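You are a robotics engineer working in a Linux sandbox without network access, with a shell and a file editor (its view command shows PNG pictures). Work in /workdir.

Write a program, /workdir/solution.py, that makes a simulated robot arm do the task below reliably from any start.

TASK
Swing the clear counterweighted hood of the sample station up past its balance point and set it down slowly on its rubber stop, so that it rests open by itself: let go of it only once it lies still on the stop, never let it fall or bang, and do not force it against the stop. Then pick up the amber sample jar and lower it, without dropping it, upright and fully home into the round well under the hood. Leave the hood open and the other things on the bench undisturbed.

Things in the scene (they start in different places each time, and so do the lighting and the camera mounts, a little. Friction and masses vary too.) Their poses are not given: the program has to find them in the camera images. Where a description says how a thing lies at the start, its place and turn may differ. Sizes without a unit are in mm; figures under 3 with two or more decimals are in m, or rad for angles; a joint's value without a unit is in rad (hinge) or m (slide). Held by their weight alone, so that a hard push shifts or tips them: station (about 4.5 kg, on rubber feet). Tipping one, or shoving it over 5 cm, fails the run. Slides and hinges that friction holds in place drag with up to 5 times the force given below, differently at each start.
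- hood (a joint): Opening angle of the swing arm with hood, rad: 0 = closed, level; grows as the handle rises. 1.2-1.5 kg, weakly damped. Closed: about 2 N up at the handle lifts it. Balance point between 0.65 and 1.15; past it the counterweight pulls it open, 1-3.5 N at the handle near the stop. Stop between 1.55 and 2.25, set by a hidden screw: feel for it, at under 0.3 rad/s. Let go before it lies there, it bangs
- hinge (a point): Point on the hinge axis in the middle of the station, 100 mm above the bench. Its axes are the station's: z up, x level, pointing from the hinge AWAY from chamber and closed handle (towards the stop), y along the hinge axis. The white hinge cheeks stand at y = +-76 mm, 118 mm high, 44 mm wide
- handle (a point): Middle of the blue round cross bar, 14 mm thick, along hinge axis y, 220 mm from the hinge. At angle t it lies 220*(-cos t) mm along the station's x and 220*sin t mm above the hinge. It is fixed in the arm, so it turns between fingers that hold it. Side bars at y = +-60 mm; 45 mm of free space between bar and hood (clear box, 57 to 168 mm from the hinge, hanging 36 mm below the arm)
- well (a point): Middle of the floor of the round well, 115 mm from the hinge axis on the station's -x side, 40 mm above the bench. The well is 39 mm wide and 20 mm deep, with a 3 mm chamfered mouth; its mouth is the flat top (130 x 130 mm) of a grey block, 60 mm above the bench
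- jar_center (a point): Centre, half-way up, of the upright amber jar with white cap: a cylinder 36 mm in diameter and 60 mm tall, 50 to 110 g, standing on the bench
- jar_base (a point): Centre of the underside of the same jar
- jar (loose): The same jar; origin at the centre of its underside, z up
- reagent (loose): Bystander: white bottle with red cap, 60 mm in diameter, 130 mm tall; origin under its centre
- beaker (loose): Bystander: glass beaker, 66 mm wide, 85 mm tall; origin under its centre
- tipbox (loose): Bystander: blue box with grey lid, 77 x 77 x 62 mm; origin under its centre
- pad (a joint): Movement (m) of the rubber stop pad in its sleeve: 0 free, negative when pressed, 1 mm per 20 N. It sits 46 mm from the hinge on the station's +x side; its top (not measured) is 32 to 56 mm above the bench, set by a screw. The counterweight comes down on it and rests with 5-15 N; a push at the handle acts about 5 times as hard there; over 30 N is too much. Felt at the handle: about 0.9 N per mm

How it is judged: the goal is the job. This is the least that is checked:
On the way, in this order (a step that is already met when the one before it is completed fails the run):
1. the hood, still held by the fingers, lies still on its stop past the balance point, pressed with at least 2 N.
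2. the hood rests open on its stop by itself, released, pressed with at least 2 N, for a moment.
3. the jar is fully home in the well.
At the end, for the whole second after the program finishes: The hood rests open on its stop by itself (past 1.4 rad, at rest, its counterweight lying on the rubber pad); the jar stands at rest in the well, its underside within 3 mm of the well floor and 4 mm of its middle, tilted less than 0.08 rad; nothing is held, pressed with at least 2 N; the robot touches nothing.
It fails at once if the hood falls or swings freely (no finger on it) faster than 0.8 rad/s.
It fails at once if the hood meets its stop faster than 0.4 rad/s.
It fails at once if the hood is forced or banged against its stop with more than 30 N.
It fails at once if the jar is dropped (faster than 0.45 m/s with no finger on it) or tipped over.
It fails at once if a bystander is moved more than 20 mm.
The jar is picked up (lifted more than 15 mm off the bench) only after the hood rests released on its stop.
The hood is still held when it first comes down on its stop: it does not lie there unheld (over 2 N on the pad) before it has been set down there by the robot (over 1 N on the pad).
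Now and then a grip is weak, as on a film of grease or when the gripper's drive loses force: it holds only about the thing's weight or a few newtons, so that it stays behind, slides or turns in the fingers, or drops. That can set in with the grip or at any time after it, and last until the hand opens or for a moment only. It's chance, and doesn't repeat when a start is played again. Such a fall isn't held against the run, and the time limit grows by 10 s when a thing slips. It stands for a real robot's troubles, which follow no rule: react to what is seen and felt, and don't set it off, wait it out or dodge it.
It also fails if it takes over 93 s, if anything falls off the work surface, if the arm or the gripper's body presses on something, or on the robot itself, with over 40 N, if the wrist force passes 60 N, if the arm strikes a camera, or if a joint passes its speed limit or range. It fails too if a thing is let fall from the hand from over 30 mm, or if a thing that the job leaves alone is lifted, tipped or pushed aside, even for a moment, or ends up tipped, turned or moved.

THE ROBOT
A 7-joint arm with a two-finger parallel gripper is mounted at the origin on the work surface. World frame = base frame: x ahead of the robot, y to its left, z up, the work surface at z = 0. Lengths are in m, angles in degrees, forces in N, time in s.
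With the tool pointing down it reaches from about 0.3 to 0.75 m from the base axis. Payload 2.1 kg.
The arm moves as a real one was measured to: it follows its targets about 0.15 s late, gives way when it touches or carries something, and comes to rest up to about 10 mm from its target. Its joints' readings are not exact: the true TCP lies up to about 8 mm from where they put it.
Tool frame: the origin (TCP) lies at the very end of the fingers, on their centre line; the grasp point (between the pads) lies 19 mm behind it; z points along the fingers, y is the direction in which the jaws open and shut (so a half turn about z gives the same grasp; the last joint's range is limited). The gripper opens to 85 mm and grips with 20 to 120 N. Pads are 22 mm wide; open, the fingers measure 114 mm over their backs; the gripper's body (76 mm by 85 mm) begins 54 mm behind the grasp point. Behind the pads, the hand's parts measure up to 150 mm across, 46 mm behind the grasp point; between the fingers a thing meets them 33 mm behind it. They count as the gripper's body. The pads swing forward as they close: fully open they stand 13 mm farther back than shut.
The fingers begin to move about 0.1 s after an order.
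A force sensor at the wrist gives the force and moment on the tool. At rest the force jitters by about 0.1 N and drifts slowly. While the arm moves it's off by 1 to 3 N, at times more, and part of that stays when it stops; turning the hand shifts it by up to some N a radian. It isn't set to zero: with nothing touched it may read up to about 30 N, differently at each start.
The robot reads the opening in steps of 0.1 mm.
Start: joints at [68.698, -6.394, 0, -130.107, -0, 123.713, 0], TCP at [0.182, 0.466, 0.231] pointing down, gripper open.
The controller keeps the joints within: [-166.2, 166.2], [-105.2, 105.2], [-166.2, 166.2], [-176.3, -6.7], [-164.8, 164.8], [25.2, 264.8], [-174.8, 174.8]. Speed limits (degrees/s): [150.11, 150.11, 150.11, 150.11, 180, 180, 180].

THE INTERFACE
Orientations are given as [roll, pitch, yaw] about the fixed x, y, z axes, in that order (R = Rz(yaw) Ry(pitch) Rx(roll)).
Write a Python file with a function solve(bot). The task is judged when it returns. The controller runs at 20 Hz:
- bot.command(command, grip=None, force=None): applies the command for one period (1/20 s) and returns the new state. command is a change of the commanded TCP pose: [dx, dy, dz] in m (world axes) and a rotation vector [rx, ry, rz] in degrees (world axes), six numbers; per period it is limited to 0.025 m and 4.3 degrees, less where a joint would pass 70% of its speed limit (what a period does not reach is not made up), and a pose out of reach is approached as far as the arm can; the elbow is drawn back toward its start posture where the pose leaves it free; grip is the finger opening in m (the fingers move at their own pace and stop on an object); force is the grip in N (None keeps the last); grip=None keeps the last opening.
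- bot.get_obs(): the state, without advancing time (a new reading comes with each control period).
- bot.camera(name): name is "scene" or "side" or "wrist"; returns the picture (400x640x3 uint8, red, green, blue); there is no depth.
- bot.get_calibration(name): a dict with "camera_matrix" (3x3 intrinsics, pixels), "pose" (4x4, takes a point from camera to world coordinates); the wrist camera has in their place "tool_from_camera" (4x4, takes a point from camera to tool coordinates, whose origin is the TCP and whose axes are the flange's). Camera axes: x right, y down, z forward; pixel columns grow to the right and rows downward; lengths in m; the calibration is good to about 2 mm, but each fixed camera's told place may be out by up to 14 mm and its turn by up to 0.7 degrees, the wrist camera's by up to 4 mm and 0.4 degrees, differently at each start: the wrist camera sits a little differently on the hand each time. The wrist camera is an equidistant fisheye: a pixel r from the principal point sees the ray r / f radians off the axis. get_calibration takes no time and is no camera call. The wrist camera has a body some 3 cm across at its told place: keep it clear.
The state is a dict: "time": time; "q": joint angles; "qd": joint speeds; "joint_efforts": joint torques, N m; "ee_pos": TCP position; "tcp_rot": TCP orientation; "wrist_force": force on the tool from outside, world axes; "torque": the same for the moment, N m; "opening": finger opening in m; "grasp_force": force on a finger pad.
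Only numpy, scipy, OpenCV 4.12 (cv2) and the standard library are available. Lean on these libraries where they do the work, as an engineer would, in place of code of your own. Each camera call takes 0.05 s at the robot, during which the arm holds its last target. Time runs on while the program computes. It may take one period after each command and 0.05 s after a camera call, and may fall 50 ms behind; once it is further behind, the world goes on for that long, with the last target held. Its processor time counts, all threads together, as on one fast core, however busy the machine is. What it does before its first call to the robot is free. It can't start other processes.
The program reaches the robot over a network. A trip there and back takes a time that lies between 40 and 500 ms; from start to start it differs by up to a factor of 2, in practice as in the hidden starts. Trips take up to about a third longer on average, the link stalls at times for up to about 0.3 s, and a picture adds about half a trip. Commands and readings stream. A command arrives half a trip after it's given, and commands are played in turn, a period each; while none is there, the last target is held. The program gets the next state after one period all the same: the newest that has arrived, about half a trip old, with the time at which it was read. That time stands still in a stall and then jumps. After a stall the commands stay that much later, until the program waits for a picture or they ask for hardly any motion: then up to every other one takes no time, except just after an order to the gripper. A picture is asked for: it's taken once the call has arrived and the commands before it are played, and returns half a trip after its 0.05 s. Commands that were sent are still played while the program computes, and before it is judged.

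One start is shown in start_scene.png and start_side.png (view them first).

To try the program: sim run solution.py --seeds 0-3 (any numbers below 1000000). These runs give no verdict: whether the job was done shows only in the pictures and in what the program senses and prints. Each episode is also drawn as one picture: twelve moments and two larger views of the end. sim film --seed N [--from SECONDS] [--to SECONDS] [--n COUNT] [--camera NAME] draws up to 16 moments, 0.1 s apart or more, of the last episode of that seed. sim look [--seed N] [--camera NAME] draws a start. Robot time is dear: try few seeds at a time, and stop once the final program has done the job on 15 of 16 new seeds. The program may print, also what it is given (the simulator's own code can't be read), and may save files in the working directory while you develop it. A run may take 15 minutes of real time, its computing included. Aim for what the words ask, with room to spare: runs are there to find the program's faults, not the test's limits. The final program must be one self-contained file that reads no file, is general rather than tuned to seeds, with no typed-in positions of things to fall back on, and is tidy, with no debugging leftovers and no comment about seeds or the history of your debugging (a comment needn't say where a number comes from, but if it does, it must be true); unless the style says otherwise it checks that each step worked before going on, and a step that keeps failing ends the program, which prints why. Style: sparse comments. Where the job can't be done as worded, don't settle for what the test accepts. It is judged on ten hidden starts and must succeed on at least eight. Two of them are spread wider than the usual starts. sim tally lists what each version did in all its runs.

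View /workdir/start_scene.png

View /workdir/start_side.png

```bash
cd /workdir; ls -la; sim --help; sim run --help; sim look --help; sim film --help; nproc; python3 -V
```

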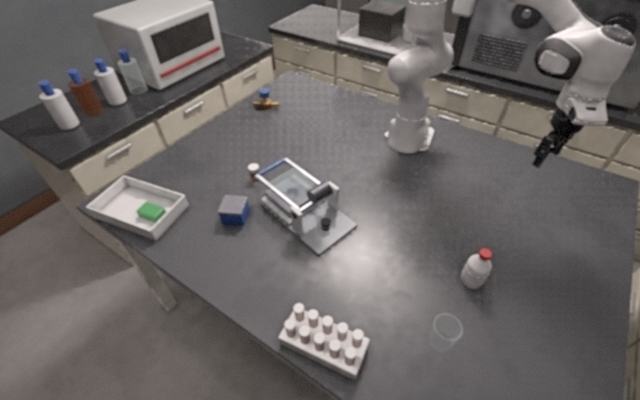

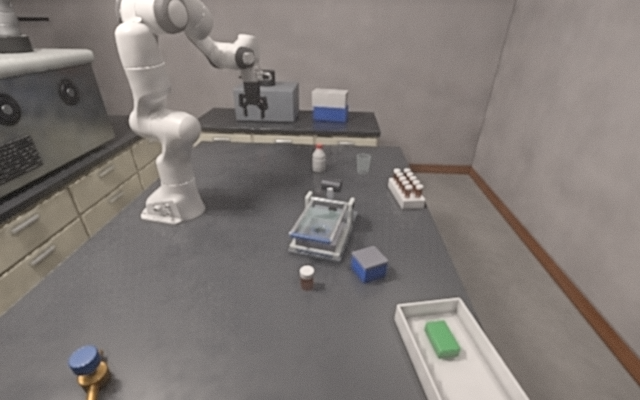

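```text
total 664
drwxr-xr-x  3 agent agent   4096 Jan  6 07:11 .
drwxr-xr-x 23 root  root    4096 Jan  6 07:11 ..
drwxr-xr-x  2 agent agent   4096 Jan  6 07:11 pics
-rw-r--r--  1 agent agent 329572 Jan  1  1970 start_scene.png
-rw-r--r--  1 agent agent 335370 Jan  1  1970 start_side.png
usage: sim [-h] {run,look,film,tally} ...

positional arguments:
  {run,look,film,tally}

options:
  -h, --help            show this help message and exit
usage: sim run [-h] [--seeds SEEDS] [--film] program

positional arguments:
  program

options:
  -h, --help     show this help message and exit
  --seeds SEEDS
  --film
usage: sim look [-h] [--seed SEED] [--camera CAMERA]

options:
  -h, --help       show this help message and exit
  --seed SEED
  --camera CAMERA
usage: sim film [-h] [--seed SEED] [--from START] [--to STOP] [--n N]
                [--camera CAMERA]

options:
  -h, --help       show this help message and exit
  --seed SEED
  --from START
  --to STOP
  --n N
  --camera CAMERA
4
Python 3.13.15
```

```bash
cd /workdir; for s in 0 1 2 3 4 5 6 7 8 9 10 11; do sim look --seed $s; done; sim look --seed 0 --camera wrist; ls pics; python3 -c "import numpy,scipy,cv2;print(scipy.__version__)"; pip list 2>/dev/null
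```

```text
picture: /workdir/pics/look_1.png
picture: /workdir/pics/look_2.png
picture: /workdir/pics/look_3.png
picture: /workdir/pics/look_4.png
picture: /workdir/pics/look_5.png
picture: /workdir/pics/look_6.png
picture: /workdir/pics/look_7.png
picture: /workdir/pics/look_8.png
picture: /workdir/pics/look_9.png
picture: /workdir/pics/look_10.png
picture: /workdir/pics/look_11.png
picture: /workdir/pics/look_12.png
picture: /workdir/pics/look_13.png
look_1.png
look_10.png
look_11.png
look_12.png
look_13.png
look_2.png
look_3.png
look_4.png
look_5.png
look_6.png
look_7.png
look_8.png
look_9.png
1.16.1
```

```bash
cd /workdir; python3 -c "
import cv2,numpy as np
ims=[cv2.imread(f'pics/look_{i}.png') for i in range(1,14)]
print([i.shape for i in ims])
cv2.imwrite('m.png',np.vstack([np.hstack(ims[3*r:3*r+3]) for r in range(4)]))
"
```

View /workdir/m.png

View /workdir/pics/look_13.png

```text
[(400, 640, 3), (400, 640, 3), (400, 640, 3), (400, 640, 3), (400, 640, 3), (400, 640, 3), (400, 640, 3), (400, 640, 3), (400, 640, 3), (400, 640, 3), (400, 640, 3), (400, 640, 3), (400, 640, 3)]
```

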